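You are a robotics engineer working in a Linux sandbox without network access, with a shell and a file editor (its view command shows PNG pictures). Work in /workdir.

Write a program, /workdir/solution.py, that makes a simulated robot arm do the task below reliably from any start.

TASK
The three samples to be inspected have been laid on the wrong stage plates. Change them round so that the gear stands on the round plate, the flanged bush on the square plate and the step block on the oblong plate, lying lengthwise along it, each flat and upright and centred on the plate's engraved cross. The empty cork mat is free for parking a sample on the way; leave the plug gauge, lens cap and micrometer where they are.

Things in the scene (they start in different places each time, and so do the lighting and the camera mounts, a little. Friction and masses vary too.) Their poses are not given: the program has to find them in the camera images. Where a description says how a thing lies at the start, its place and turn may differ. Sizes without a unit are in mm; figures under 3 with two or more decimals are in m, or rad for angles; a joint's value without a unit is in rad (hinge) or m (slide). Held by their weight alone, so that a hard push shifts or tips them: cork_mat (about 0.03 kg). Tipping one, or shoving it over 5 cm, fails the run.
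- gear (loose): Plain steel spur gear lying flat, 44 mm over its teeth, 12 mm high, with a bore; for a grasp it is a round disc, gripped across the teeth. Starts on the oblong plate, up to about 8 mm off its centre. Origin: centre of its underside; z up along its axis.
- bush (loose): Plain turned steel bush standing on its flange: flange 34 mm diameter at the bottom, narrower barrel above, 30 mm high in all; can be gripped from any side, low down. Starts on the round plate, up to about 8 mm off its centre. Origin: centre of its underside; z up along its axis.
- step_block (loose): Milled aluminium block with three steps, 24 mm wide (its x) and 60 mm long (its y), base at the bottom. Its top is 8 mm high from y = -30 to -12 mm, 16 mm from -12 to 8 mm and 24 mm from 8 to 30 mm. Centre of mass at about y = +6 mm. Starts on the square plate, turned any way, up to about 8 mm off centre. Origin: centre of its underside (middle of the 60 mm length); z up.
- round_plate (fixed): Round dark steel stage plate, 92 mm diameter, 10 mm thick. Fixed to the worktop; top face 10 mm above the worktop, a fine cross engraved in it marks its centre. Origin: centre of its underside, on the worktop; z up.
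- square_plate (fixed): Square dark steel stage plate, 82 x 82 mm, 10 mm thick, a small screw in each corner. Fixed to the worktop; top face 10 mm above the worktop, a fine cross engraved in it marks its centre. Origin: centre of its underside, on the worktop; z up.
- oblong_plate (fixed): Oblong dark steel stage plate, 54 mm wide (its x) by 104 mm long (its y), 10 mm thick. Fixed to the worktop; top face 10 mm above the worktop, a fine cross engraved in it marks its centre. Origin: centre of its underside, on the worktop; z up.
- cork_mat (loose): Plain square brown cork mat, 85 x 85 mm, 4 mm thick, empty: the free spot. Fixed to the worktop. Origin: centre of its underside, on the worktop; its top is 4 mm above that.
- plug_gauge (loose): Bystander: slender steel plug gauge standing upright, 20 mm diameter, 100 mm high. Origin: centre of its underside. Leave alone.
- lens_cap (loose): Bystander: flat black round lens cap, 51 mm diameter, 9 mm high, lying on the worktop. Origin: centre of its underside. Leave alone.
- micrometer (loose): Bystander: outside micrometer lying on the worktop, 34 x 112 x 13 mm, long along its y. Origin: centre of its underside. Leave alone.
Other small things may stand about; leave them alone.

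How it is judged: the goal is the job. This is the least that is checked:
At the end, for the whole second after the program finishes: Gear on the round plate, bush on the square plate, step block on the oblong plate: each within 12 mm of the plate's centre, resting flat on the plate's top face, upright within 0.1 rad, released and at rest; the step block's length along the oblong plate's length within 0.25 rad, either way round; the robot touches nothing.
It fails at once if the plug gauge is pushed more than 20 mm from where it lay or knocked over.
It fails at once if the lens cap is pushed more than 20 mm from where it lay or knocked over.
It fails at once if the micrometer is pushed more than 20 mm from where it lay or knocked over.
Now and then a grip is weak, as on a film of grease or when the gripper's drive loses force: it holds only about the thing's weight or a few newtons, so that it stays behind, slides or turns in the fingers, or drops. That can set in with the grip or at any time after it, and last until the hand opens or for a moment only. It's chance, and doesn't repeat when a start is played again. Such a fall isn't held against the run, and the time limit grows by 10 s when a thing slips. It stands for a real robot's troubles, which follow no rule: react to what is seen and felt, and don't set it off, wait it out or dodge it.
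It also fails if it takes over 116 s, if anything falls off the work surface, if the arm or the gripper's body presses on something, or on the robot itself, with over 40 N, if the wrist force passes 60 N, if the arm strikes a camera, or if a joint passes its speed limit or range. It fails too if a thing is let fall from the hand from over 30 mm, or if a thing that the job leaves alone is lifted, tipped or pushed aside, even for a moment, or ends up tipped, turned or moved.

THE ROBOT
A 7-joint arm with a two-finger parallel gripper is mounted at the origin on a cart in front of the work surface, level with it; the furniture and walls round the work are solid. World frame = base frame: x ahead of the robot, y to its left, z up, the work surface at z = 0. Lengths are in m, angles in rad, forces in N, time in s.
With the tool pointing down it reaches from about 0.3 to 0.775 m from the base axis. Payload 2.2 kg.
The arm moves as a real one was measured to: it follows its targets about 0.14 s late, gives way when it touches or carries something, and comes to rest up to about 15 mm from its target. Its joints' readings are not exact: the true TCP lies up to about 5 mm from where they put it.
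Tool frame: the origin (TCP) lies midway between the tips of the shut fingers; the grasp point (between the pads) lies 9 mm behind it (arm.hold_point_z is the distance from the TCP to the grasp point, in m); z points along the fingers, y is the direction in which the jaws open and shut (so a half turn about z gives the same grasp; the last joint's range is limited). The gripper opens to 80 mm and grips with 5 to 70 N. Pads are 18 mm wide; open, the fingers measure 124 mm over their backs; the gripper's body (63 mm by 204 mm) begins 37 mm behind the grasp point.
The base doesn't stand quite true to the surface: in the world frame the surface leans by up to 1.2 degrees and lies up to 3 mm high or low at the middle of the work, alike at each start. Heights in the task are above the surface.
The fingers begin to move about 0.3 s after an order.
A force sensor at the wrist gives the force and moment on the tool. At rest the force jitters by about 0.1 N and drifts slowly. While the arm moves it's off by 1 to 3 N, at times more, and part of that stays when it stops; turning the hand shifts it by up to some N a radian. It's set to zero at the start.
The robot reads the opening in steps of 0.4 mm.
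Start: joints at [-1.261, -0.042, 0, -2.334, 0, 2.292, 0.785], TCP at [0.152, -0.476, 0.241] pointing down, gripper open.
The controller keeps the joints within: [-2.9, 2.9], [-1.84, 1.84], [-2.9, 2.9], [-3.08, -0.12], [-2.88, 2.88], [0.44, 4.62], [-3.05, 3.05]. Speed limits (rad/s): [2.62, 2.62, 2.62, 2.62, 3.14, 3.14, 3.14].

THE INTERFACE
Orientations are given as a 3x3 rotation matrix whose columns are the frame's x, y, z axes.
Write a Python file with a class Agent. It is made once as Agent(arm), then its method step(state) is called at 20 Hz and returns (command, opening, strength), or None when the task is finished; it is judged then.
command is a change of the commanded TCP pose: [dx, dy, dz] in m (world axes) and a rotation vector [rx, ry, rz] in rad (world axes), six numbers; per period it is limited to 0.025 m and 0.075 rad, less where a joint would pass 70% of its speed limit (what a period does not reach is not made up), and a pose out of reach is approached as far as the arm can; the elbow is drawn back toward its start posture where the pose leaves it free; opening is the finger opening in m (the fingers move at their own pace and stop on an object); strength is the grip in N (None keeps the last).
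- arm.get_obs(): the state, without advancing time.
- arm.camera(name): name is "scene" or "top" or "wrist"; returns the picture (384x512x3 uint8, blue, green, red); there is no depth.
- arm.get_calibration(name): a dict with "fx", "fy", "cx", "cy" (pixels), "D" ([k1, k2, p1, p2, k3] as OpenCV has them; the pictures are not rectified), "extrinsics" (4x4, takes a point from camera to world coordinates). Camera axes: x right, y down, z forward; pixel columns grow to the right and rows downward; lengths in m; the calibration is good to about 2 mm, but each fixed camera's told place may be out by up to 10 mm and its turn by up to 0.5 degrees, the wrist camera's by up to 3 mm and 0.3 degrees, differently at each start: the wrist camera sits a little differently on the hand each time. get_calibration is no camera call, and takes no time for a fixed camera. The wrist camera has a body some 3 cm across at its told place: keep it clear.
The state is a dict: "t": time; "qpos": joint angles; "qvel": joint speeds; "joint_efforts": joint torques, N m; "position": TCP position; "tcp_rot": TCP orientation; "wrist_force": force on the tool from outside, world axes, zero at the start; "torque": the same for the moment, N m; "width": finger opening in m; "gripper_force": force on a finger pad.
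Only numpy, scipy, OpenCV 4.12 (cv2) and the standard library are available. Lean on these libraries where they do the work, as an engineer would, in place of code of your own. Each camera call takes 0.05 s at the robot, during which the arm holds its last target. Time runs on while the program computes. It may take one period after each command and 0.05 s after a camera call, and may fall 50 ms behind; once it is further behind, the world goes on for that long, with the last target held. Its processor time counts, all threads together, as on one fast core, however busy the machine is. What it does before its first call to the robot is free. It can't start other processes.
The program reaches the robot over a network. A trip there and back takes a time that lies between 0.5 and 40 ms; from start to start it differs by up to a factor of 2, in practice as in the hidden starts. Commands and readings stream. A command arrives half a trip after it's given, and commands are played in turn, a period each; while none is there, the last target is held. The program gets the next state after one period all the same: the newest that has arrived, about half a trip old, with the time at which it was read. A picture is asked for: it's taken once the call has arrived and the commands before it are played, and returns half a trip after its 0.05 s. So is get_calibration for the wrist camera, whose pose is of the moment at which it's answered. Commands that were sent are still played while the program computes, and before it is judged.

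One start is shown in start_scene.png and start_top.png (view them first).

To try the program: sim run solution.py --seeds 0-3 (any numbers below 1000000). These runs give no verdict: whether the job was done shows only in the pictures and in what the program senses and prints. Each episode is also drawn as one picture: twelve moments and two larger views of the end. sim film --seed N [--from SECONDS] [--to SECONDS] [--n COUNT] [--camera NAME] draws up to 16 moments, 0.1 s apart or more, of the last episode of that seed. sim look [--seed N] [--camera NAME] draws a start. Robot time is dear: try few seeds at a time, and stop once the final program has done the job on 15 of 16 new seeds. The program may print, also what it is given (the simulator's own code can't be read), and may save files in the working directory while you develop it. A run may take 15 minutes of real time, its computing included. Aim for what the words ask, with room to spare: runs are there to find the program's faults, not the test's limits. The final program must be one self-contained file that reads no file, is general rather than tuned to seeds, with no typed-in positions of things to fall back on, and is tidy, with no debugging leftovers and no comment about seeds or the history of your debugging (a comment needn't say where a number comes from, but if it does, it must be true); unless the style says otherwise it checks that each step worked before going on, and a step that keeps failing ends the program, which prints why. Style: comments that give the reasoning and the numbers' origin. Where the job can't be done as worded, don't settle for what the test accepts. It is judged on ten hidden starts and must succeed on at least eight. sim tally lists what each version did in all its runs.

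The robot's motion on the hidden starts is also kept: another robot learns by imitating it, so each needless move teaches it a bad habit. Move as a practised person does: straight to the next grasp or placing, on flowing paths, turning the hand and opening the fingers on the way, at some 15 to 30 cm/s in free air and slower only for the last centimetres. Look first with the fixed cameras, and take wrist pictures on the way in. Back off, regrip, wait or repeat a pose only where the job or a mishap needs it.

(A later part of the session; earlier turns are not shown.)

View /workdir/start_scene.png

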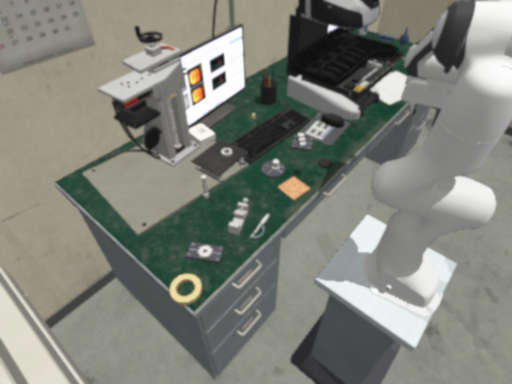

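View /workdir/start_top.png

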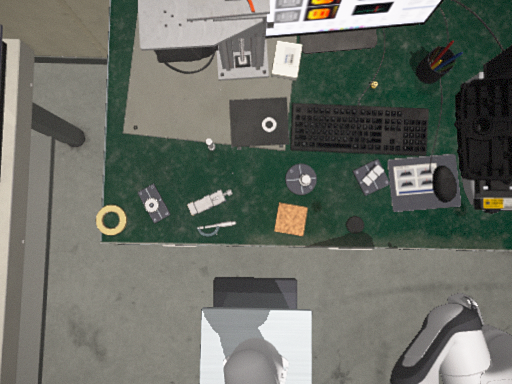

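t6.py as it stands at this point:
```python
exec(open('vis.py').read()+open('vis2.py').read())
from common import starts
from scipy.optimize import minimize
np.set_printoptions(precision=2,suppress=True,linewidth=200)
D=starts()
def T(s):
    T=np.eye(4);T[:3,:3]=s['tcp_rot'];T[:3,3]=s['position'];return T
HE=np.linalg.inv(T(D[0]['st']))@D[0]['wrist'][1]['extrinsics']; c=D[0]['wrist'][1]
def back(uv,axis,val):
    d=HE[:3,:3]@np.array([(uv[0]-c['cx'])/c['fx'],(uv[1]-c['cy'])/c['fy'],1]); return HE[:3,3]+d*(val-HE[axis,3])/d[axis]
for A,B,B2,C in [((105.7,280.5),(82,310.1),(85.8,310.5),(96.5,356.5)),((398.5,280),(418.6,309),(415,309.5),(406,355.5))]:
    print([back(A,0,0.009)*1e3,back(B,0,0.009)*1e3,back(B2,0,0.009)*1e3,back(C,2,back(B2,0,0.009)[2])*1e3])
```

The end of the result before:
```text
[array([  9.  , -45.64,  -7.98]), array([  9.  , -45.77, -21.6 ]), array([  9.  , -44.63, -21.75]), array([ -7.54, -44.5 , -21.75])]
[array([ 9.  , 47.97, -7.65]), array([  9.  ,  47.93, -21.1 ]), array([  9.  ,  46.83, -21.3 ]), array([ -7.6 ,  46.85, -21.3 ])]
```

```bash
cd /workdir; cat >> t6.py <<'E'
PAD=np.array([[9,6.6,-7.8],[9,6.6,-21.4],[9,5.5,-21.5],[-7.6,5.5,-21.5]])*1e-3
def calib(im,width,PAD):
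    v=View(im,c,HE)
    u=np.linspace(0.12,0.88,14)[:,None]
    pts,nor=[],[]
    for side in (-1,1):
        P=(PAD+(0,width/2,0))*(1,side,1)
        for a,b in (P[:2],P[2:]):
            pts.append(a+u*(b-a)); t=np.subtract(*v.project(np.array([b,a]))); n=np.array([t[1],-t[0]])/np.hypot(*t)
            nor.append(np.tile(n*np.sign(n[0])*side,(len(u),1)))
    pts,nor=np.vstack(pts),np.vstack(nor); f=brightness(im); sh=np.zeros(3)
    for step,n,reach in ((0.001,4,3),(0.0004,3,1.5),(0.0001,3,1)):
        g=sh+lattice(*[np.arange(-n,n+1)*step]*3)
        s=contrast(cv2.GaussianBlur(f,(0,0),0.6*reach),v.project(pts-g[:,None]),nor,reach); sh=g[s.argmax()]
    return sh,s.max()
for it in range(2):
    R=[calib(d['wrist'][0],d['st']['width'],PAD) for d in D]
    S=np.array([r[0] for r in R]); print(S.T*1e3,np.array([r[1] for r in R]),S.mean(0)*1e3,S.std(0)*1e3,(S.max(0)+S.min(0))*500,sep='\n')
    PAD=PAD-S.mean(0)*(1,0,1); print(PAD*1e3)
import pickle,glob
for f in sorted(glob.glob('data/p2_*')):
    log,pics,o=pickle.load(open(f,'rb')); print([calib(pics[i][1],0.0804,PAD)[0]*1e3 for i in (0,4,8,12)])
E
python3 t6.py
```

```text
[array([  9.  , -45.64,  -7.98]), array([  9.  , -45.77, -21.6 ]), array([  9.  , -44.63, -21.75]), array([ -7.54, -44.5 , -21.75])]
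[array([ 9.  , 47.97, -7.65]), array([  9.  ,  47.93, -21.1 ]), array([  9.  ,  46.83, -21.3 ]), array([ -7.6 ,  46.85, -21.3 ])]
[[-0.4 -0.9 -2.2 -2.4 -3.8  0.2 -2.  -1.9 -1.9 -1.3 -0.2  0.4 -2.9 -1.8 -0.7 -2.7 -3.7 -0.6 -0.4 -2.2 -2.8 -1.1 -0.7 -1.5]
 [-1.   1.9 -0.1  0.  -0.6 -0.3 -0.9  0.9 -1.1  1.1  1.8 -0.6  0.2 -1.3 -0.7  2.5  0.6  0.6 -0.4 -0.2  0.1  1.5 -0.3 -0.2]
 [ 0.9  0.6  1.2 -2.2 -1.3 -0.3  2.1  0.7  0.8  0.7 -1.3 -0.9  1.8  1.3  0.6  1.8  1.7  1.6  2.   1.1  0.7  0.1 -0.8  2.4]]
[0.57 0.54 0.56 0.53 0.54 0.55 0.56 0.56 0.53 0.54 0.56 0.55 0.55 0.56 0.53 0.51 0.54 0.5  0.56 0.57 0.56 0.55 0.56 0.55]
[-1.56  0.15  0.64]
[1.13 1.   1.19]
[-1.7  0.6  0.1]
[[ 10.56   6.6   -8.44]
 [ 10.56   6.6  -22.04]
 [ 10.56   5.5  -22.14]
 [ -6.04   5.5  -22.14]]
[[ 1.1  0.7 -0.6 -0.8 -2.3  1.8 -0.4 -0.4 -0.3  0.2  1.4  1.9 -1.4 -0.2  0.9 -1.1 -2.1  1.   1.2 -0.7 -1.2  0.5  0.9  0. ]
 [-1.   1.9 -0.1  0.  -0.6 -0.3 -0.9  0.9 -1.1  1.1  1.8 -0.6  0.2 -1.3 -0.7  2.5  0.6  0.6 -0.4 -0.2  0.1  1.5 -0.3 -0.2]
 [ 0.3 -0.1  0.6 -2.8 -1.9 -0.9  1.5  0.   0.2  0.  -1.9 -1.5  1.1  0.6  0.   1.2  1.1  1.   1.4  0.5  0.  -0.6 -1.5  1.7]]
[0.57 0.54 0.56 0.53 0.54 0.55 0.56 0.56 0.53 0.54 0.56 0.55 0.55 0.56 0.53 0.51 0.54 0.5  0.56 0.57 0.56 0.55 0.56 0.55]
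[0.   0.15 0.  ]
[1.14 1.   1.19]
[-0.2   0.6  -0.55]
[[ 10.56   6.6   -8.44]
 [ 10.56   6.6  -22.04]
 [ 10.56   5.5  -22.14]
 [ -6.04   5.5  -22.14]]
[array([ 1.1, -1. ,  0.3]), array([ 1.4, -1. , -0.1]), array([ 1.4, -1. , -0.1]), array([ 1.4, -1. , -0.1])]
[array([ 0.7,  1.9, -0.1]), array([ 1. ,  1.9, -0.5]), array([ 1. ,  1.9, -0.5]), array([ 1. ,  1.9, -0.5])]
[array([ 1.8, -0.3, -0.9]), array([ 2.1, -0.2, -1.3]), array([ 2. , -0.2, -1.3]), array([ 2.1, -0.2, -1.3])]
```

```bash
cd /workdir; cat > mot.py <<'E'
DT=0.05
def tool_rot(yaw, pitch=0.0):
    return Rotation.from_euler("ZY", [yaw, pitch]).as_matrix() @ np.diag([1.0, -1.0, -1.0])
def eased(t, duration, ramp=0.4):
    ramp = min(ramp, duration / 2)
    def run_up(s):
        s = max(s, 0.0)
        return s / 2 - ramp / (2 * np.pi) * np.sin(np.pi * s / ramp) if s < ramp else s - ramp / 2
    return (run_up(t) - run_up(t - duration + ramp)) / (duration - ramp)
class Motion:
    LAGS = np.linspace(0.13, 0.29, 9)
    def __init__(self, state):
        R = state["tcp_rot"]
        self.state = state
        self.ref = np.r_[state["position"], np.arctan2(R[1, 0], R[0, 0]), 0.0]
        self.glides = []
        self.z_goal, self.z_speed, self.vz = self.ref[2], 0.2, 0.0
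        self.sent = np.r_[state["position"], self.ref[3:], 0]
        self.times, self.history = [-1.0], [self.sent]
        self.offset = np.zeros(6)
        self.learn = np.ones(6)
        self.opening = 0.08
    @staticmethod
    def rot(p): return Rotation.from_euler("ZYX", p[3:])
    def now(self):
        yaw, pitch, roll = Rotation.from_matrix(self.state["tcp_rot"] * (1, -1, -1)).as_euler("ZYX")
        return np.r_[self.state["position"], self.ref[3] + (yaw - self.ref[3] + np.pi) % (2*np.pi) - np.pi, pitch, roll]
    def glide(self, change, duration):
        self.glides.append([np.array(change, float), 0.0, duration])
    def tick(self):
        for g in self.glides:
            change, t, T = g
            self.ref += change * (eased(t + DT, T) - eased(t, T))
            g[1] += DT
        self.glides = [g for g in self.glides if g[1] < g[2]]
        gap = self.z_goal - self.ref[2]
        want = np.sign(gap) * min(self.z_speed, np.sqrt(0.8 * abs(gap)), abs(gap) / DT)
        self.vz += np.clip(want - self.vz, -0.04, 0.04)
        self.ref[2] += self.vz * DT
        t = self.state["t"]
        expected = np.mean([self.history[i - 1] for i in np.searchsorted(self.times, t - self.LAGS)], 0)
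        self.offset += 0.2 * self.learn * (self.now() - expected - self.offset)
        target = np.r_[self.ref, 0] - self.offset
        command = np.r_[target[:3] - self.sent[:3], (self.rot(target) * self.rot(self.sent).inv()).as_rotvec()]
        self.sent = target
        self.times.append(t); self.history.append(target)
        return command, self.opening, 30
E
cat > p3_tail.py <<'E'
import pickle,time
class Agent:
    def __init__(s,arm): s.arm=arm; s.g=None; s.log=[]; s.pics=[]
    def step(s,st):
        if s.g is None: s.m=Motion(st); s.g=s.run()
        s.m.state=st; s.log.append((st,s.m.ref.copy(),s.m.offset.copy()))
        r=next(s.g,None)
        if r is None: pickle.dump((s.log,s.pics,s.o),open(f'/workdir/data/p3_{time.time_ns()}.pkl','wb'))
        return r
    def pic(s,tag):
        im=s.arm.camera('wrist'); o1=s.arm.get_obs(); s.pics.append((tag,im,s.c,s.m.state,o1))
    def wait(s,T):
        for _ in range(int(T/DT)): yield s.m.tick()
    def run(s):
        a=s.arm;m=s.m
        top=View(a.camera('top'),a.get_calibration('top')); sc=View(a.camera('scene'),a.get_calibration('scene'))
        s.o=o=survey(top,sc)[0]; s.c=a.get_calibration('wrist'); s.pic('start')
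        T=np.eye(4);T[:3,:3]=m.state['tcp_rot'];T[:3,3]=m.state['position'];HE=np.linalg.inv(T)@s.c['extrinsics']
        xy=o['round'][1]; y0=np.arctan2(xy[1],xy[0])
        d=np.r_[xy,m.ref[2],y0-1.57,0]-m.ref; T=np.linalg.norm(d[:2])/0.28+0.4
        m.glide(d,T); m.z_goal=0.15; yield from s.wait(T+0.8); s.pic('a')
        m.z_goal=0.08; yield from s.wait(1.2); s.pic('a')
        for i in range(2):
            m.glide([0,0,0,1.57,0],1.7); yield from s.wait(2.3); s.pic('b')
        m.z_goal=0.15; yield from s.wait(1.2); s.pic('a')
        m.glide([0,0,0,-1.57,0],1.7); m.z_goal=0.08; m.opening=0.066; yield from s.wait(2.3); s.pic('b')
        _,im,c,_,st=s.pics[-1]; T=np.eye(4);T[:3,:3]=st['tcp_rot'];T[:3,3]=st['position'];v=View(im,c,T@HE)
        _,p=fit(v,not_green(im.astype(np.float32)),PL['round'],np.r_[xy,0.01],0.024,[0],True)
        _,q=fit(v,brightness(im),SH['bush'],p,0.018,[0])
        m.glide(np.r_[q[:2]-m.ref[:2],0,0,0],0.5); m.z_goal=p[2]+0.01; yield from s.wait(1.3); s.pic('c')
        f0=m.state['wrist_force'][2]; m.z_goal-=0.025; m.z_speed=0.015; m.learn[2]=0
        for i in range(45):
            yield m.tick()
            if m.state['wrist_force'][2]-f0>4: break
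        m.z_goal=m.ref[2]; yield from s.wait(0.5); s.pic('touch')
        m.z_goal=p[2]+0.009; m.z_speed=0.1; yield from s.wait(0.7); m.opening=0; yield from s.wait(1.5); s.pic('grip'); m.opening=0.05; yield from s.wait(1.0)
E
cat vis.py vis2.py mot.py p3_tail.py > probe3.py; sim run probe3.py --seeds 1-3
cat > t7.py <<'E'
exec(open('t6.py').read().split('for it in')[0])
import pickle,glob
PAD=np.array([[10.56,6.6,-8.44],[10.56,6.6,-22.04],[10.56,5.5,-22.14],[-6.04,5.5,-22.14]])*1e-3
np.set_printoptions(precision=1)
for f in sorted(glob.glob('data/p3_*')):
    log,pics,o=pickle.load(open(f,'rb')); sh=calib(pics[2][1],0.0804,PAD)[0]; H=HE.copy(); H[:3,3]+=sh; print('shift',sh*1e3)
    for tag,im,c,_,st in pics[1:]:
        s,p=fit(View(im,c,T(st)@H),not_green(im.astype(np.float32)),PL['round'],np.r_[o['round'][1],0.01],0.024,[0],True)
        R=st['tcp_rot'];print(tag,round(s,2),p[:3]*1e3,st['position']*1e3,'toolx',R[:2,0],st['wrist_force'],st['width'])
for st,r,d in log[1:70:2]+log[-110:]:
    print(round(st['t'],2),r[:3]*1e3,(st['position']-r[:3])*1e3,d*1e3,st['wrist_force'],round(st['width']*1e3,1),round(st['gripper_force'],1))
E
python3 t7.py
```

```text
seed 1: ran (21.79 s, 0.25 s of it while the program computed)
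  peaks (forces smoothed over 0.04 s; joint_speed as a share of its limit): {'wrist_N': 5.9, 'joint_speed': 0.38}
seed 2: ran (21.57 s, 0.27 s of it while the program computed)
  peaks (forces smoothed over 0.04 s; joint_speed as a share of its limit): {'wrist_N': 10.15, 'joint_speed': 0.38}
seed 3: ran (20.14 s, 0.25 s of it while the program computed)
  peaks (forces smoothed over 0.04 s; joint_speed as a share of its limit): {'wrist_N': 9.73, 'joint_speed': 0.43}
seed 1 drawn, picture: /workdir/pics/film_30_1.png
seed 2 drawn, picture: /workdir/pics/film_30_2.png
seed 3 drawn, picture: /workdir/pics/film_30_3.png
3 run
[array([  9.  , -45.64,  -7.98]), array([  9.  , -45.77, -21.6 ]), array([  9.  , -44.63, -21.75]), array([ -7.54, -44.5 , -21.75])]
[array([ 9.  , 47.97, -7.65]), array([  9.  ,  47.93, -21.1 ]), array([  9.  ,  46.83, -21.3 ]), array([ -7.6 ,  46.85, -21.3 ])]
shift [-0.3 -0.1  0.2]
a 0.59 [ 414.5 -236.9   10. ] [ 409.4 -244.5  149.6] toolx [-0.5 -0.9] [ 0.2 -0.8 -0.8] 0.079982
a 0.58 [ 413.4 -236.9   10. ] [ 413.5 -245.4   75.3] toolx [-0.5 -0.9] [ 0.  -0.5 -0.3] 0.079982
b 0.59 [ 411.3 -236.9   10. ] [ 409.6 -243.5   79.9] toolx [ 0.9 -0.5] [-0.3  0.2  0.2] 0.079982
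b 0.58 [ 411.  -239.1    8.8] [ 409.3 -243.8   80.6] toolx [0.5 0.9] [-0.9 -0.5 -0.6] 0.079982
a 0.6 [ 411.2 -239.     9.4] [ 406.3 -243.5  153.2] toolx [0.5 0.9] [-1.  -0.6 -0.4] 0.079982
b 0.59 [ 411.5 -236.9   10.6] [ 412.2 -245.    79.5] toolx [ 0.9 -0.5] [-0.4 -0.1 -0.5] 0.066192
c 0.43 [ 411.1 -236.5   10. ] [ 412.8 -233.    20. ] toolx [ 0.9 -0.5] [-0.5 -0.1 -0.3] 0.066192
touch 0.39 [ 410.9 -236.7   10. ] [ 409.8 -231.2   10.6] toolx [ 0.9 -0.5] [-4.1  1.4  6.2] 0.066192
grip 0.39 [ 410.7 -236.7   10. ] [ 411.3 -232.3   12.9] toolx [ 0.9 -0.5] [0.  0.  0.9] 0.03152
shift [ 1.   2.  -0.5]
a 0.59 [513.5 320.2  22.3] [507.5 331.9 146.4] toolx [ 0.5 -0.8] [0.8 0.6 0.2] 0.079982
a 0.59 [513.3 319.6  20.8] [502.  330.4  81. ] toolx [ 0.5 -0.8] [0.9 0.4 0.3] 0.079982
b 0.58 [511.7 317.5  19. ] [503.1 328.1  78.4] toolx [0.8 0.6] [0.2 3.  0.1] 0.079982
b 0.58 [513.7 316.4  19. ] [502.5 327.9  77.9] toolx [-0.6  0.8] [-2.3  2.5 -0.1] 0.079982
a 0.59 [514.4 316.3  19.6] [500.9 328.1 149.6] toolx [-0.5  0.8] [-1.9  2.5  0.2] 0.079982
b 0.58 [511.8 317.3  19.6] [502.  330.5  81. ] toolx [0.8 0.5] [0.  3.2 0.2] 0.066192
c 0.39 [511.6 317.1  19.6] [506.8 319.5  27.8] toolx [0.8 0.5] [-0.   2.9 -0.3] 0.066192
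touch 0.36 [511.6 317.1  19.6] [506.2 317.5  20.7] toolx [0.8 0.6] [-1.8  1.9  5.3] 0.066192
grip 0.37 [511.6 317.2  20.2] [505.6 317.6  22.5] toolx [0.8 0.5] [0.5 2.7 0.2] 0.031914
shift [ 2.1 -0.2 -1.3]
a 0.61 [532.2 223.1  19.6] [544.1 226.4 146.3] toolx [ 0.4 -0.9] [ 0.3 -0.   0.5] 0.079982
a 0.6 [532.  223.2  18.4] [538.4 226.9  80.4] toolx [ 0.4 -0.9] [ 0.  -0.2  0.2] 0.079982
b 0.58 [530.3 220.7  16.9] [538.3 223.8  78.5] toolx [0.9 0.4] [-0.5  0.8  0.1] 0.079982
b 0.6 [532.3 220.   16.9] [537.8 223.7  77.6] toolx [-0.4  0.9] [-1.2  0.2 -0.3] 0.079982
a 0.61 [533.  219.7  16.6] [536.  224.1 150. ] toolx [-0.4  0.9] [-1.   0.3  0.4] 0.079982
b 0.57 [530.1 220.5  16.9] [538.2 226.5  79.8] toolx [0.9 0.4] [-0.   0.8 -0.2] 0.066192
c 0.33 [529.3 220.7  17.2] [537.7 227.9  24.5] toolx [0.9 0.4] [-0.3  0.8  0.4] 0.066192
touch 0.28 [529.  220.7  17.2] [536.  226.6  19. ] toolx [0.9 0.4] [-4.4 -1.3  8.9] 0.066192
grip 0.31 [529.5 220.6  17.8] [535.7 226.3  19.4] toolx [0.9 0.4] [-0.2  1.1  0.3] 0.032307999999999996
0.58 [ 152.5 -476.   238.9] [-0.1 -0.2  2. ] [ 0.  -0.   0.   0.   0.2 -0. ] [0.  0.  0.1] 80.4 0.0
0.68 [ 154.6 -472.2  228.9] [-2.3 -3.8 11.7] [-0.  -0.1  0.7 -0.   0.5 -0. ] [ 0.3 -0.1  0.6] 80.4 0.0
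0.78 [ 161.4 -459.9  210.9] [ -9.  -14.3  26.4] [-0.1  0.1  1.  -0.   1.3 -0. ] [-0.8 -1.2  1.6] 80.4 0.0
0.88 [ 172.8 -439.2  190.9] [-17.9 -30.   35.9] [-0.4  0.4  1.   0.8  2.6 -0. ] [ 0.4 -1.7  2.2] 80.4 0.0
0.98 [ 186.1 -414.8  173.8] [-23.6 -42.4  34.4] [-0.6  0.5  1.1  3.5  3.5 -0.1] [-1.5 -1.1  2.3] 80.0 0.0
1.08 [ 199.6 -390.3  161.1] [-23.7 -47.2  25.1] [-0.7 -0.3  1.1  6.3  5.1 -0.3] [-0.1 -2.3 -0.8] 80.0 0.0
1.18 [ 213.1 -365.7  152.8] [-21.  -46.8  13.8] [ 0.2 -0.5 -0.3  8.9  8.  -0.7] [-1.7 -1.5 -1.2] 80.0 0.0
1.28 [ 226.6 -341.2  150. ] [-18.2 -45.9   1.2] [ 1.5 -0.8 -2.2 11.6 11.7 -1.5] [ 0.2 -2.1 -1.1] 80.0 0.0
1.38 [ 240.1 -316.6  150. ] [-17.1 -46.   -8.5] [ 3.5 -0.7 -4.8 14.7 16.2 -2.9] [ 0.2 -0.8 -3. ] 80.0 0.0
1.48 [ 253.5 -292.1  150. ] [-17.4 -46.8 -11. ] [ 5.5 -0.6 -7.6 17.4 21.3 -4.6] [ 1.2 -0.5 -2.7] 80.0 0.0
1.58 [ 267.  -267.5  150. ] [-18.4 -47.7  -7.9] [ 6.9 -1.4 -9.9 19.3 26.2 -5.8] [-0.1  1.1 -0.6] 80.0 0.0
1.68 [ 280.5 -243.   150. ] [-19.3 -47.7  -2.8] [  8.4  -1.6 -10.8  20.4  29.2  -6.5] [ 0.2 -0.9 -0.8] 80.0 0.0
1.78 [ 294.  -218.5  150. ] [-20.5 -46.3   1.6] [  9.5  -2.  -10.5  21.1  29.8  -6.8] [ 0.2 -0.  -0.7] 80.0 0.0
1.88 [ 307.4 -193.9  150. ] [-22.2 -44.1   4.1] [10.3 -1.8 -9.5 21.7 28.5 -6.9] [ 0.2 -0.2  1.5] 80.0 0.0
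1.98 [ 320.9 -169.4  150. ] [-24.4 -42.2   4.7] [10.8 -0.8 -8.4 22.1 26.3 -7.1] [-1.3  0.7 -0.6] 80.0 0.0
2.08 [ 334.4 -144.8  150. ] [-26.5 -41.4   4.3] [10.3 -0.  -7.3 22.3 23.9 -7.6] [ 0.5  0.1 -0.2] 80.0 0.0
2.18 [ 347.9 -120.3  150. ] [-28.2 -41.8   3.4] [ 9.5  0.7 -6.4 22.2 21.5 -8.4] [1.5 2.  0.3] 80.0 0.0
2.28 [361.3 -95.7 150. ] [-31.  -42.5   2.2] [ 8.7  1.8 -5.9 22.1 19.3 -9.4] [ 1.7 -0.6 -0.5] 80.0 0.0
2.38 [374.8 -71.2 150. ] [-34.2 -43.8   2.3] [  6.8   2.6  -5.5  21.7  16.6 -11.1] [-1.7 -0.6 -0.5] 80.0 0.0
2.48 [388.3 -46.7 150. ] [-35.8 -45.8   4.5] [  4.2   2.6  -4.8  21.4  11.5 -13. ] [-0.5 -0.5  0.1] 80.0 0.0
2.58 [401.8 -22.1 150. ] [-35.7 -47.    7.1] [  1.8   2.5  -3.2  20.9   3.7 -13.4] [-0.4  0.3  0.5] 80.0 0.0
2.68 [415.2   2.4 150. ] [-34.6 -46.8   8.7] [ -0.6   2.   -1.2  19.4  -4.2 -11.6] [-1.3 -0.5 -0.2] 80.0 0.0
2.78 [428.7  27.  150. ] [-33.1 -46.6   8.7] [ -2.3   2.1   0.9  17.  -10.   -7.8] [-0.3  0.8 -1.8] 80.0 0.0
2.88 [442.2  51.5 150. ] [-31.5 -46.9   7.4] [ -3.8   2.    2.8  15.3 -15.1  -4. ] [-1.5  0.7 -0.4] 80.0 0.0
2.98 [455.7  76.1 150. ] [-29.4 -47.4   5.3] [ -4.9   1.6   4.1  14.1 -19.6  -0.4] [ 0.2 -0.4  0.2] 80.0 0.0
3.08 [469.2 100.6 150. ] [-27.9 -47.4   2.8] [ -5.5   1.4   4.9  13.2 -22.1   3.6] [ 0.3 -0.  -0.4] 80.0 0.0
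3.18 [482.6 125.2 150. ] [-26.9 -46.2   0.9] [ -5.9   1.    5.1  12.4 -22.1   7.1] [ 0.5 -1.   0.2] 80.0 0.0
3.28 [496.1 149.7 150. ] [-26.4 -44.7   0. ] [ -6.1   1.4   5.1  12.1 -19.7  10. ] [ 0.4 -0.4 -1.4] 80.0 0.0
3.38 [509.6 174.2 150. ] [-26.2 -44.2  -0. ] [ -6.3   2.    5.   11.9 -15.9  12.2] [-0.5 -0.2  0.5] 80.0 0.0
3.48 [522.6 197.9 150. ] [-25.8 -43.8   0.3] [ -6.6   2.3   5.1  11.7 -11.4  13.8] [-0.6  0.1  0. ] 80.0 0.0
3.58 [532.3 215.7 150. ] [-22.5 -38.    0.5] [-6.7  2.6  5.2 11.5 -6.9 14.8] [0.9 0.  0.9] 80.0 0.0
3.68 [537.1 224.3 150. ] [-15.4 -25.1   0.1] [-7.2  2.4  5.3 11.2 -2.2 15.1] [-0.1 -1.2  1.2] 80.0 0.0
3.78 [538. 226. 150.] [ -7.2 -10.6  -1.7] [-7.6  2.2  5.1 10.9  2.8 14.6] [-0.5  2.   0.7] 80.0 0.0
3.88 [538. 226. 150.] [-1.4 -2.2 -4.5] [-7.9  2.2  4.3 10.7  8.2 13.2] [0.2 1.4 0.4] 80.0 0.0
3.98 [538. 226. 150.] [ 2.1 -0.7 -6.7] [-7.5  2.2  2.7 10.5 13.2 11.2] [ 0.8  0.8 -0.5] 80.0 0.0
14.53 [535.8 226.3  33.3] [-1.  -1.2 32.1] [ -0.   -2.6  -1.3  21.2  -3.2 -11.4] [-1.2  0.3 -0.5] 66.2 0.0
14.58 [535.7 226.3  29.4] [-1.8 -1.5 29. ] [ -0.4  -2.8  -0.3  20.8  -1.6 -11.4] [-1.   1.9  0.5] 66.2 0.0
14.63 [535.7 226.3  26.7] [-2.8 -1.7 24. ] [ -0.8  -3.    0.8  20.4  -0.1 -11.5] [-0.9  1.4  0.8] 66.2 0.0
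14.68 [535.7 226.3  25.7] [-3.8 -2.1 17.2] [ -1.2  -3.2   1.5  20.    1.4 -11.7] [-0.2  1.   0.3] 66.2 0.0
14.73 [535.7 226.3  25.7] [-4.8 -2.4  9.9] [ -1.8  -3.5   1.9  19.6   2.8 -12. ] [-0.6  1.   0.1] 66.2 0.0
14.78 [535.7 226.3  25.7] [-5.5 -2.7  3.8] [ -2.4  -3.8   1.8  19.3   4.2 -12.2] [-1.3  0.7 -0.3] 66.2 0.0
14.83 [535.7 226.3  25.7] [-5.7 -2.7 -0.8] [ -3.2  -4.1   1.5  19.    5.7 -12.5] [-1.1  0.7 -0.9] 66.2 0.0
14.88 [535.7 226.3  25.7] [-5.3 -2.5 -3.7] [ -3.8  -4.5   0.9  18.6   7.2 -12.8] [-0.6  0.8 -1. ] 66.2 0.0
14.93 [535.7 226.3  25.7] [-4.6 -2.1 -5. ] [ -4.4  -4.7   0.2  18.3   8.6 -12.9] [-0.9  0.8 -1.1] 66.2 0.0
14.98 [535.7 226.3  25.7] [-3.5 -1.6 -5. ] [ -4.8  -4.9  -0.5  17.9   9.7 -13. ] [-1.1  0.7 -0.4] 66.2 0.0
15.03 [535.7 226.3  25.7] [-2.3 -0.9 -4.2] [ -5.1  -5.   -1.1  17.4  10.6 -12.9] [-0.9  0.2  0.2] 66.2 0.0
15.08 [535.7 226.3  25.7] [-0.8 -0.2 -3.2] [ -5.2  -5.1  -1.5  17.   11.1 -12.7] [-0.8  1.   0.3] 66.2 0.0
15.13 [535.7 226.3  25.7] [ 0.4  0.4 -2.3] [ -5.1  -5.   -1.7  16.5  11.2 -12.5] [-0.5  0.8  0.6] 66.2 0.0
15.18 [535.7 226.3  25.7] [ 1.4  0.8 -1.7] [ -4.9  -4.9  -1.8  15.9  11.  -12.2] [-0.6  1.2  0.2] 66.2 0.0
15.23 [535.7 226.3  25.7] [ 1.9  1.1 -1.3] [ -4.6  -4.7  -1.9  15.4  10.6 -11.8] [-0.2  0.8  0.3] 66.2 0.0
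15.28 [535.7 226.3  25.7] [ 2.1  1.3 -1.1] [ -4.3  -4.6  -2.   14.8  10.2 -11.3] [-0.3  0.8  0.1] 66.2 0.0
15.33 [535.7 226.3  25.7] [ 2.1  1.4 -1.1] [ -4.   -4.4  -2.1  14.3   9.9 -10.8] [-0.4  0.9 -0. ] 66.2 0.0
15.38 [535.7 226.3  25.7] [ 2.1  1.4 -1.2] [ -3.8  -4.2  -2.2  13.7   9.7 -10.3] [-0.2  0.9  0.1] 66.2 0.0
15.43 [535.7 226.3  25.7] [ 2.1  1.5 -1.2] [-3.6 -4.1 -2.4 13.1  9.5 -9.7] [-0.1  0.7  0.1] 66.2 0.0
15.57 [535.7 226.3  24.9] [ 2.   1.6 -0.4] [-3.3 -3.9 -2.4 12.5  9.2 -9. ] [-0.4  1.   0.3] 66.2 0.0
15.62 [535.7 226.3  24.2] [2.  1.7 0.3] [-3.  -3.6 -2.4 11.7  8.9 -8.1] [-0.3  0.9  0.3] 66.2 0.0
15.67 [535.7 226.3  23.4] [2.  1.7 1. ] [-2.8 -3.4 -2.4 10.9  8.6 -7.1] [-0.1  1.   0.3] 66.2 0.0
15.72 [535.7 226.3  22.7] [1.9 1.7 1.8] [-2.5 -3.2 -2.4 10.2  8.3 -6.3] [-0.3  0.8  0.2] 66.2 0.0
15.77 [535.7 226.3  21.9] [1.9 1.8 2.5] [-2.3 -3.  -2.4  9.5  8.1 -5.5] [-0.3  1.1  0.3] 66.2 0.0
15.82 [535.7 226.3  21.2] [1.9 1.8 3.3] [-2.1 -2.8 -2.4  8.9  7.9 -4.8] [-0.4  1.   0.3] 66.2 0.0
15.87 [535.7 226.3  20.4] [1.9 1.8 4. ] [-1.9 -2.6 -2.4  8.3  7.6 -4. ] [-0.5  1.1  0.2] 66.2 0.0
15.92 [535.7 226.3  19.7] [1.9 1.8 4.8] [-1.7 -2.4 -2.4  7.7  7.4 -3.2] [-0.5  1.2  0.3] 66.2 0.0
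15.97 [535.7 226.3  18.9] [1.8 1.9 5.4] [-1.4 -2.1 -2.4  7.1  7.2 -2.4] [-0.2  0.8  0.3] 66.2 0.0
16.02 [535.7 226.3  18.2] [1.7 1.8 6. ] [-1.2 -1.9 -2.4  6.4  7.  -1.5] [-0.3  0.6  0.7] 66.2 0.0
16.07 [535.7 226.3  17.4] [1.6 1.7 6.4] [-1.1 -1.7 -2.4  5.7  6.8 -0.6] [-0.3  1.1  0.4] 66.2 0.0
16.12 [535.7 226.3  16.7] [1.3 1.5 6.6] [-0.9 -1.5 -2.4  5.2  6.8  0.2] [-0.7  1.   0.2] 66.2 0.0
16.17 [535.7 226.3  15.9] [1.1 1.3 6.7] [-0.8 -1.4 -2.4  4.7  6.9  1. ] [-0.5  0.7 -0.1] 66.2 0.0
16.22 [535.7 226.3  15.2] [0.8 1.  6.7] [-0.7 -1.3 -2.4  4.4  7.1  1.7] [-0.2  0.4  0.3] 66.2 0.0
16.27 [535.7 226.3  14.4] [0.5 0.7 6.7] [-0.6 -1.2 -2.4  4.3  7.5  2.2] [ 0.   0.5 -0.2] 66.2 0.0
16.32 [535.7 226.3  13.7] [0.4 0.5 6.7] [-0.6 -1.1 -2.4  4.3  8.1  2.7] [-0.2  0.8  0.2] 66.2 0.0
16.37 [535.7 226.3  12.9] [0.3 0.3 6.6] [-0.6 -1.1 -2.4  4.3  8.6  3.1] [-0.2  0.6  0.2] 66.2 0.0
16.42 [535.7 226.3  12.2] [0.3 0.3 6.7] [-0.6 -1.1 -2.4  4.5  9.1  3.5] [-5.4 -2.5 12.4] 66.2 6.7
16.47 [535.7 226.3  12.2] [0.3 0.3 6.8] [-0.5 -1.1 -2.4  4.7  9.4  3.8] [-2.3 -0.6  4.8] 66.2 2.4
16.52 [535.7 226.3  12.2] [0.3 0.3 6.8] [-0.5 -1.  -2.4  5.1  9.7  4.1] [-2.2 -0.2  5.1] 66.2 2.5
16.57 [535.7 226.3  12.2] [0.3 0.3 6.8] [-0.4 -1.  -2.4  5.5 10.   4.4] [-2.2 -0.2  5.8] 66.2 3.0
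16.62 [535.7 226.3  12.2] [0.4 0.3 6.8] [-0.4 -1.  -2.4  6.  10.4  4.7] [-2.7 -0.1  5.4] 66.2 2.7
16.67 [535.7 226.3  12.2] [0.4 0.3 6.8] [-0.4 -0.9 -2.4  6.5 10.7  5. ] [-2.6 -0.2  5.5] 66.2 2.9
16.72 [535.7 226.3  12.2] [0.4 0.3 6.8] [-0.3 -0.9 -2.4  7.1 11.   5.3] [-2.8 -0.4  6.2] 66.2 3.2
16.77 [535.7 226.3  12.2] [0.4 0.3 6.8] [-0.3 -0.9 -2.4  7.7 11.3  5.5] [-3.2 -0.6  6.8] 66.2 3.4
16.82 [535.7 226.3  12.2] [0.4 0.3 6.8] [-0.2 -0.8 -2.4  8.2 11.7  5.7] [-3.6 -0.8  7.5] 66.2 3.8
16.87 [535.7 226.3  12.2] [0.4 0.3 6.8] [-0.2 -0.8 -2.4  8.8 12.   5.9] [-3.9 -1.1  8.2] 66.2 4.1
16.92 [535.7 226.3  12.2] [0.4 0.3 6.8] [-0.1 -0.8 -2.4  9.3 12.3  6. ] [-4.  -1.2  8.8] 66.2 4.4
17.05 [535.7 226.3  14.2] [0.4 0.3 4.8] [-0.1 -0.7 -2.4  9.8 12.7  6.2] [-4.5 -1.3  8.9] 66.2 4.6
17.1 [535.7 226.3  18.2] [0.4 0.3 0.9] [-0.  -0.7 -2.4 10.5 13.1  6.3] [-4.2 -0.9  7.8] 66.2 4.0
17.15 [535.7 226.3  21.8] [ 0.4  0.3 -2.7] [ 0.  -0.6 -2.4 11.1 13.5  6.5] [-4.1 -0.7  5.6] 66.2 2.9
17.2 [535.7 226.3  24.2] [ 0.5  0.3 -5. ] [ 0.1 -0.6 -2.4 11.6 13.9  6.6] [-3.4 -0.4  3.3] 66.2 1.8
17.25 [535.7 226.3  24.7] [ 0.5  0.3 -5.4] [ 0.1 -0.6 -2.4 12.  14.2  6.6] [-1.4  0.5  1. ] 66.2 0.6
17.3 [535.7 226.3  24.7] [ 0.6  0.4 -5.4] [ 0.2 -0.5 -2.4 12.1 14.4  6.5] [-0.4  0.7  0. ] 66.2 0.0
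17.35 [535.7 226.3  24.7] [ 0.9  0.4 -5.3] [ 0.3 -0.5 -2.4 11.9 14.6  6.3] [-0.5  1.3  0. ] 66.2 0.0
17.4 [535.7 226.3  24.7] [ 1.2  0.4 -5.2] [ 0.4 -0.4 -2.4 11.5 14.5  6. ] [-0.4  0.9 -0.1] 66.2 0.0
17.45 [535.7 226.3  24.7] [ 1.3  0.4 -5.1] [ 0.6 -0.4 -2.4 11.  14.3  5.8] [-0.3  0.8 -0.5] 66.2 0.0
17.5 [535.7 226.3  24.7] [ 1.4  0.4 -5.1] [ 0.8 -0.3 -2.4 10.6 14.1  5.5] [-0.1  0.6 -0.5] 66.2 0.0
17.55 [535.7 226.3  24.7] [ 1.5  0.3 -5.1] [ 1.  -0.3 -2.4 10.2 13.9  5.2] [-0.3  0.8 -0.3] 66.2 0.0
17.6 [535.7 226.3  24.7] [ 1.5  0.3 -5.1] [ 1.1 -0.3 -2.4  9.8 13.7  5. ] [-0.1  0.6 -0.2] 66.2 0.0
17.65 [535.7 226.3  24.7] [ 1.5  0.3 -5.1] [ 1.3 -0.3 -2.4  9.5 13.5  4.8] [-0.2  0.6 -0.3] 66.2 0.0
17.7 [535.7 226.3  24.7] [ 1.5  0.3 -5.1] [ 1.5 -0.2 -2.4  9.2 13.4  4.7] [-0.2  0.6 -0.4] 66.2 0.0
17.75 [535.7 226.3  24.7] [ 1.4  0.3 -5.1] [ 1.6 -0.2 -2.4  8.9 13.3  4.5] [-0.4  0.7 -0.5] 66.2 0.0
17.8 [535.7 226.3  24.7] [ 1.4  0.3 -5.2] [ 1.8 -0.2 -2.4  8.7 13.1  4.4] [-0.3  0.6 -0.2] 66.2 0.0
17.85 [535.7 226.3  24.7] [ 1.4  0.3 -5.2] [ 1.9 -0.1 -2.4  8.4 13.   4.4] [-0.3  0.7 -0.2] 66.2 0.0
17.9 [535.7 226.3  24.7] [ 1.4  0.4 -5.2] [ 2.1 -0.1 -2.4  8.2 12.8  4.3] [-0.5  0.7 -0.2] 66.2 0.0
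17.95 [535.7 226.3  24.7] [ 1.4  0.4 -5.2] [ 2.3 -0.  -2.4  8.1 12.7  4.3] [-0.4  0.6 -0.2] 66.2 0.0
18.0 [535.7 226.3  24.7] [ 1.4  0.4 -5.2] [ 2.4  0.  -2.4  7.9 12.5  4.2] [-0.3  0.7 -0.2] 65.8 0.0
18.05 [535.7 226.3  24.7] [ 1.4  0.4 -5.2] [ 2.6  0.1 -2.4  7.9 12.4  4.2] [-0.2  0.6 -0.1] 62.6 0.0
18.1 [535.7 226.3  24.7] [ 1.3  0.5 -5.2] [ 2.7  0.1 -2.4  7.8 12.3  4.2] [-0.3  0.8 -0.2] 58.3 0.0
18.15 [535.7 226.3  24.7] [ 1.3  0.5 -5.2] [ 2.9  0.2 -2.4  7.7 12.2  4.2] [-0.3  0.7 -0.2] 53.6 0.0
18.2 [535.7 226.3  24.7] [ 1.3  0.5 -5.2] [ 3.   0.2 -2.4  7.7 12.   4.2] [-0.2  0.7  0.1] 48.5 0.0
18.25 [535.7 226.3  24.7] [ 1.3  0.5 -5.2] [ 3.2  0.3 -2.4  7.7 11.9  4.2] [-0.2  0.9  0.1] 43.7 0.0
18.3 [535.7 226.3  24.7] [ 1.3  0.5 -5.2] [ 3.3  0.3 -2.4  7.7 11.8  4.2] [-0.2  0.9  0.1] 38.6 0.0
18.35 [535.7 226.3  24.7] [ 1.2  0.5 -5.3] [ 3.5  0.4 -2.4  7.6 11.7  4.2] [-0.2  1.1 -0.1] 33.5 0.4
18.4 [535.7 226.3  24.7] [ 1.1  0.5 -5.3] [ 3.6  0.5 -2.4  7.6 11.6  4.2] [-0.2  1.   0.4] 32.3 30.0
18.45 [535.7 226.3  24.7] [ 1.2  0.5 -5.3] [ 3.7  0.5 -2.4  7.6 11.5  4.2] [-0.1  1.   0.5] 32.3 29.9
18.5 [535.7 226.3  24.7] [ 1.2  0.5 -5.3] [ 3.9  0.6 -2.4  7.6 11.4  4.2] [-0.2  1.1  0.5] 32.3 29.9
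18.55 [535.7 226.3  24.7] [ 1.2  0.5 -5.3] [ 4.   0.6 -2.4  7.6 11.3  4.2] [-0.2  1.1  0.4] 32.3 29.9
18.6 [535.7 226.3  24.7] [ 1.2  0.5 -5.3] [ 4.1  0.7 -2.4  7.6 11.2  4.2] [-0.1  1.   0.4] 32.3 29.9
18.65 [535.7 226.3  24.7] [ 1.1  0.5 -5.3] [ 4.3  0.7 -2.4  7.6 11.1  4.2] [-0.1  1.   0.6] 32.3 29.9
18.7 [535.7 226.3  24.7] [ 1.1  0.5 -5.3] [ 4.4  0.8 -2.4  7.6 11.   4.2] [-0.1  0.8  0.7] 32.3 29.9
18.75 [535.7 226.3  24.7] [ 1.   0.4 -5.3] [ 4.5  0.8 -2.4  7.6 11.   4.2] [-0.1  1.   0.5] 32.3 29.9
18.8 [535.7 226.3  24.7] [ 1.   0.4 -5.3] [ 4.6  0.9 -2.4  7.5 10.9  4.2] [0.  1.1 0.6] 32.3 29.9
18.85 [535.7 226.3  24.7] [ 0.8  0.3 -5.3] [ 4.7  0.9 -2.4  7.5 10.9  4.2] [0.1 1.1 0.5] 32.3 29.9
18.9 [535.7 226.3  24.7] [ 0.7  0.3 -5.3] [ 4.8  1.  -2.4  7.5 10.9  4.3] [-0.1  1.1  0.4] 32.3 29.9
18.95 [535.7 226.3  24.7] [ 0.6  0.2 -5.3] [ 4.9  1.  -2.4  7.5 10.9  4.3] [-0.   1.3  0.4] 32.3 29.9
19.0 [535.7 226.3  24.7] [ 0.5  0.2 -5.3] [ 4.9  1.  -2.4  7.5 10.9  4.3] [-0.1  1.2  0.2] 32.3 29.9
19.05 [535.7 226.3  24.7] [ 0.3  0.1 -5.3] [ 5.   1.  -2.4  7.5 10.9  4.3] [-0.3  1.1  0.3] 32.3 29.9
19.1 [535.7 226.3  24.7] [ 0.3  0.1 -5.3] [ 5.   1.  -2.4  7.5 11.   4.3] [-0.3  1.1  0.4] 32.3 29.9
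19.15 [535.7 226.3  24.7] [ 0.2  0.  -5.3] [ 5.   1.  -2.4  7.5 11.   4.3] [-0.2  1.1  0.4] 32.3 29.9
19.28 [535.7 226.3  24.7] [ 0.1  0.  -5.3] [ 5.   1.  -2.4  7.5 11.1  4.3] [-0.3  1.2  0.3] 32.3 29.9
19.33 [535.7 226.3  24.7] [ 0.   0.  -5.3] [ 5.   1.  -2.4  7.5 11.1  4.3] [-0.2  1.1  0.3] 32.3 29.9
19.38 [535.7 226.3  24.7] [ 0.   0.  -5.3] [ 5.   1.  -2.4  7.5 11.1  4.3] [-0.1  1.1  0.2] 32.3 29.9
19.43 [535.7 226.3  24.7] [-0.  -0.  -5.3] [ 5.   1.  -2.4  7.5 11.1  4.3] [-0.2  1.1  0.3] 32.3 29.9
19.48 [535.7 226.3  24.7] [-0.  -0.  -5.3] [ 5.   1.  -2.4  7.5 11.2  4.3] [-0.2  1.2  0.2] 32.3 29.9
19.53 [535.7 226.3  24.7] [-0.  -0.  -5.3] [ 5.   1.  -2.4  7.5 11.2  4.3] [-0.   1.2  0.2] 32.3 29.9
19.58 [535.7 226.3  24.7] [-0.  -0.  -5.3] [ 5.   1.  -2.4  7.5 11.2  4.3] [-0.3  1.2  0.4] 32.7 9.7
19.63 [535.7 226.3  24.7] [-0.1  0.  -5.3] [ 5.   1.  -2.4  7.5 11.2  4.3] [-0.2  0.9  0.1] 35.9 0.0
19.68 [535.7 226.3  24.7] [-0.2 -0.  -5.4] [ 5.   1.  -2.4  7.5 11.3  4.3] [-0.3  0.8 -0.1] 40.2 0.0
19.73 [535.7 226.3  24.7] [-0.4 -0.1 -5.6] [ 5.   1.  -2.4  7.5 11.3  4.3] [-0.2 -0.   1.1] 44.9 0.7
19.78 [535.7 226.3  24.7] [-0.2 -0.3 -5.4] [ 4.9  1.  -2.4  7.5 11.5  4.3] [-0.1  0.7  0.2] 48.1 0.0
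19.83 [535.7 226.3  24.7] [-0.2 -0.5 -5.4] [ 4.9  0.9 -2.4  7.5 11.5  4.3] [-0.1  0.7 -0. ] 49.2 0.0
19.88 [535.7 226.3  24.7] [-0.2 -0.5 -5.5] [ 4.9  0.9 -2.4  7.4 11.6  4.2] [-0.3  0.7  0.3] 49.6 0.2
19.93 [535.7 226.3  24.7] [-0.2 -0.6 -5.5] [ 4.8  0.8 -2.4  7.4 11.7  4.2] [-0.1  0.6  0.1] 50.0 0.2
19.98 [535.7 226.3  24.7] [-0.2 -0.6 -5.5] [ 4.8  0.7 -2.4  7.4 11.7  4.2] [-0.1  0.7  0.2] 50.0 0.2
20.03 [535.7 226.3  24.7] [-0.1 -0.6 -5.5] [ 4.8  0.6 -2.4  7.4 11.8  4.2] [-0.1  0.6  0.3] 50.0 0.2
20.08 [535.7 226.3  24.7] [-0.2 -0.6 -5.5] [ 4.8  0.6 -2.4  7.3 11.9  4.1] [-0.1  0.7  0.1] 50.0 0.2
20.13 [535.7 226.3  24.7] [-0.2 -0.6 -5.5] [ 4.8  0.5 -2.4  7.3 11.9  4.1] [-0.1  0.7  0.1] 50.0 0.2
20.18 [535.7 226.3  24.7] [-0.2 -0.5 -5.5] [ 4.8  0.4 -2.4  7.3 12.   4.1] [-0.2  0.8  0.1] 50.0 0.1
20.23 [535.7 226.3  24.7] [-0.2 -0.4 -5.5] [ 4.7  0.4 -2.4  7.3 12.1  4. ] [ 0.   1.  -0.1] 50.0 0.1
```

```bash
cd /workdir; cat > t8.py <<'E'
import pickle,glob,numpy as np,cv2
from scipy.spatial.transform import Rotation as Ro
np.set_printoptions(precision=3,suppress=True,linewidth=200)
DH=[(0,.333,0),(0,0,-1),(0,.316,1),(.0825,0,1),(-.0825,.384,-1),(0,0,1),(.088,0,1)]
def fk(q):
    T=np.eye(4);ax=[];o=[]
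    for (a,d,al),t in zip(DH,q):
        ca,sa=(1,0) if al==0 else (0,al); c,s=np.cos(t),np.sin(t)
        T=T@np.array([[c,-s,0,a],[s*ca,c*ca,-sa,-sa*d],[s*sa,c*sa,ca,ca*d],[0,0,0,1]]); ax.append(T[:3,2]);o.append(T[:3,3])
    p=T[:3,3]+T[:3,2]*0.2192; R=T[:3,:3]@Ro.from_euler('z',-np.pi/4).as_matrix()
    return p,R,np.vstack([np.cross(ax,p-np.array(o)).T,np.array(ax).T])
rows=[]
for f in sorted(glob.glob('data/p3_*')):
    log,pics,o=pickle.load(open(f,'rb'))
    t=np.array([l[0]['t'] for l in log]); q=np.array([l[0]['qpos'] for l in log]); qv=np.array([l[0]['qvel'] for l in log])
    print(fk(q[50])[0]-log[50][0]['position'],np.ptp(q,axis=0))
    cmd=np.array([np.r_[l[1],0]-l[2] for l in log[1:]]); t=t[:-1];q=q[:-1];qv=qv[:-1]; qc=[]
    for c,qq in zip(cmd,q):
        x=qq.copy(); Rc=Ro.from_euler('ZYX',c[3:]).as_matrix()@np.diag([1,-1,-1])
        for _ in range(4):
            p,R,J=fk(x); x+=np.linalg.pinv(J)@np.r_[c[:3]-p,Ro.from_matrix(Rc@R.T).as_rotvec()]
        qc.append(x)
    qc=np.array(qc); rows.append((t,q,qv,qc))
    m=(t>0.5)&(t<14); acc=np.gradient(qv,t,axis=0)
    for j in range(7):
        e=np.interp(t-0.1,t,qc[:,j])-q[:,j]; mm=m&(abs(qv[:,j])>0.02)
        A=np.c_[qv[:,j],np.sign(qv[:,j]),acc[:,j],t*0+1][mm]
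        if mm.sum()>10: x=np.linalg.lstsq(A,e[mm],rcond=None)[0]; print(j+1,mm.sum(),x,(A@x-e[mm]).std().round(4))
t,q,qv,qc=rows[-1]
im=np.full((1400,1600,3),255,np.uint8)
for j in range(7):
    e=np.interp(t-0.18,t,qc[:,j])-q[:,j]
    cv2.line(im,(0,100+200*j),(1600,100+200*j),(200,200,200))
    for y,c in ((e*3000,(0,0,255)),(qv[:,j]*150,(255,0,0))): cv2.polylines(im,[np.c_[t*80,100+200*j-y].astype(np.int32)],False,c)
cv2.imwrite('m0.png',im)
E
python3 t8.py
```

View /workdir/m0.png

```text
[-0. -0. -0.] [0.818 0.486 0.372 0.19  0.236 0.602 3.177]
1 188 [ 0.121  0.008  0.006 -0.017] 0.0108
2 88 [ 0.138  0.02   0.016 -0.012] 0.0076
3 181 [ 0.09   0.007 -0.002  0.011] 0.0089
4 98 [ 0.107  0.013  0.005 -0.002] 0.0128
5 94 [ 0.113  0.026 -0.    -0.005] 0.0055
6 79 [ 0.128  0.015  0.01  -0.004] 0.0041
7 183 [0.116 0.018 0.003 0.011] 0.0088
[ 0. -0.  0.] [1.953 1.014 0.875 0.955 0.616 0.352 3.231]
1 218 [ 0.088  0.009 -0.012 -0.022] 0.0219
2 111 [ 0.205  0.012  0.013 -0.011] 0.0147
3 215 [ 0.045  0.012 -0.026  0.024] 0.015
4 109 [0.175 0.007 0.003 0.001] 0.0093
5 160 [ 0.133  0.018 -0.012 -0.017] 0.0118
6 88 [ 0.138  0.012  0.009 -0.009] 0.0064
7 227 [0.113 0.01  0.    0.011] 0.0114
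[ 0. -0. -0.] [1.769 0.878 0.728 0.785 0.469 0.386 3.203]
1 211 [ 0.083  0.012 -0.001 -0.022] 0.0179
2 108 [ 0.203  0.013  0.015 -0.011] 0.0142
3 206 [ 0.081  0.008 -0.021  0.023] 0.0131
4 112 [ 0.186  0.006  0.005 -0.001] 0.0111
5 150 [ 0.151  0.018 -0.009 -0.015] 0.0106
6 87 [ 0.14   0.012  0.01  -0.007] 0.0054
7 210 [0.12  0.011 0.002 0.01 ] 0.011
```

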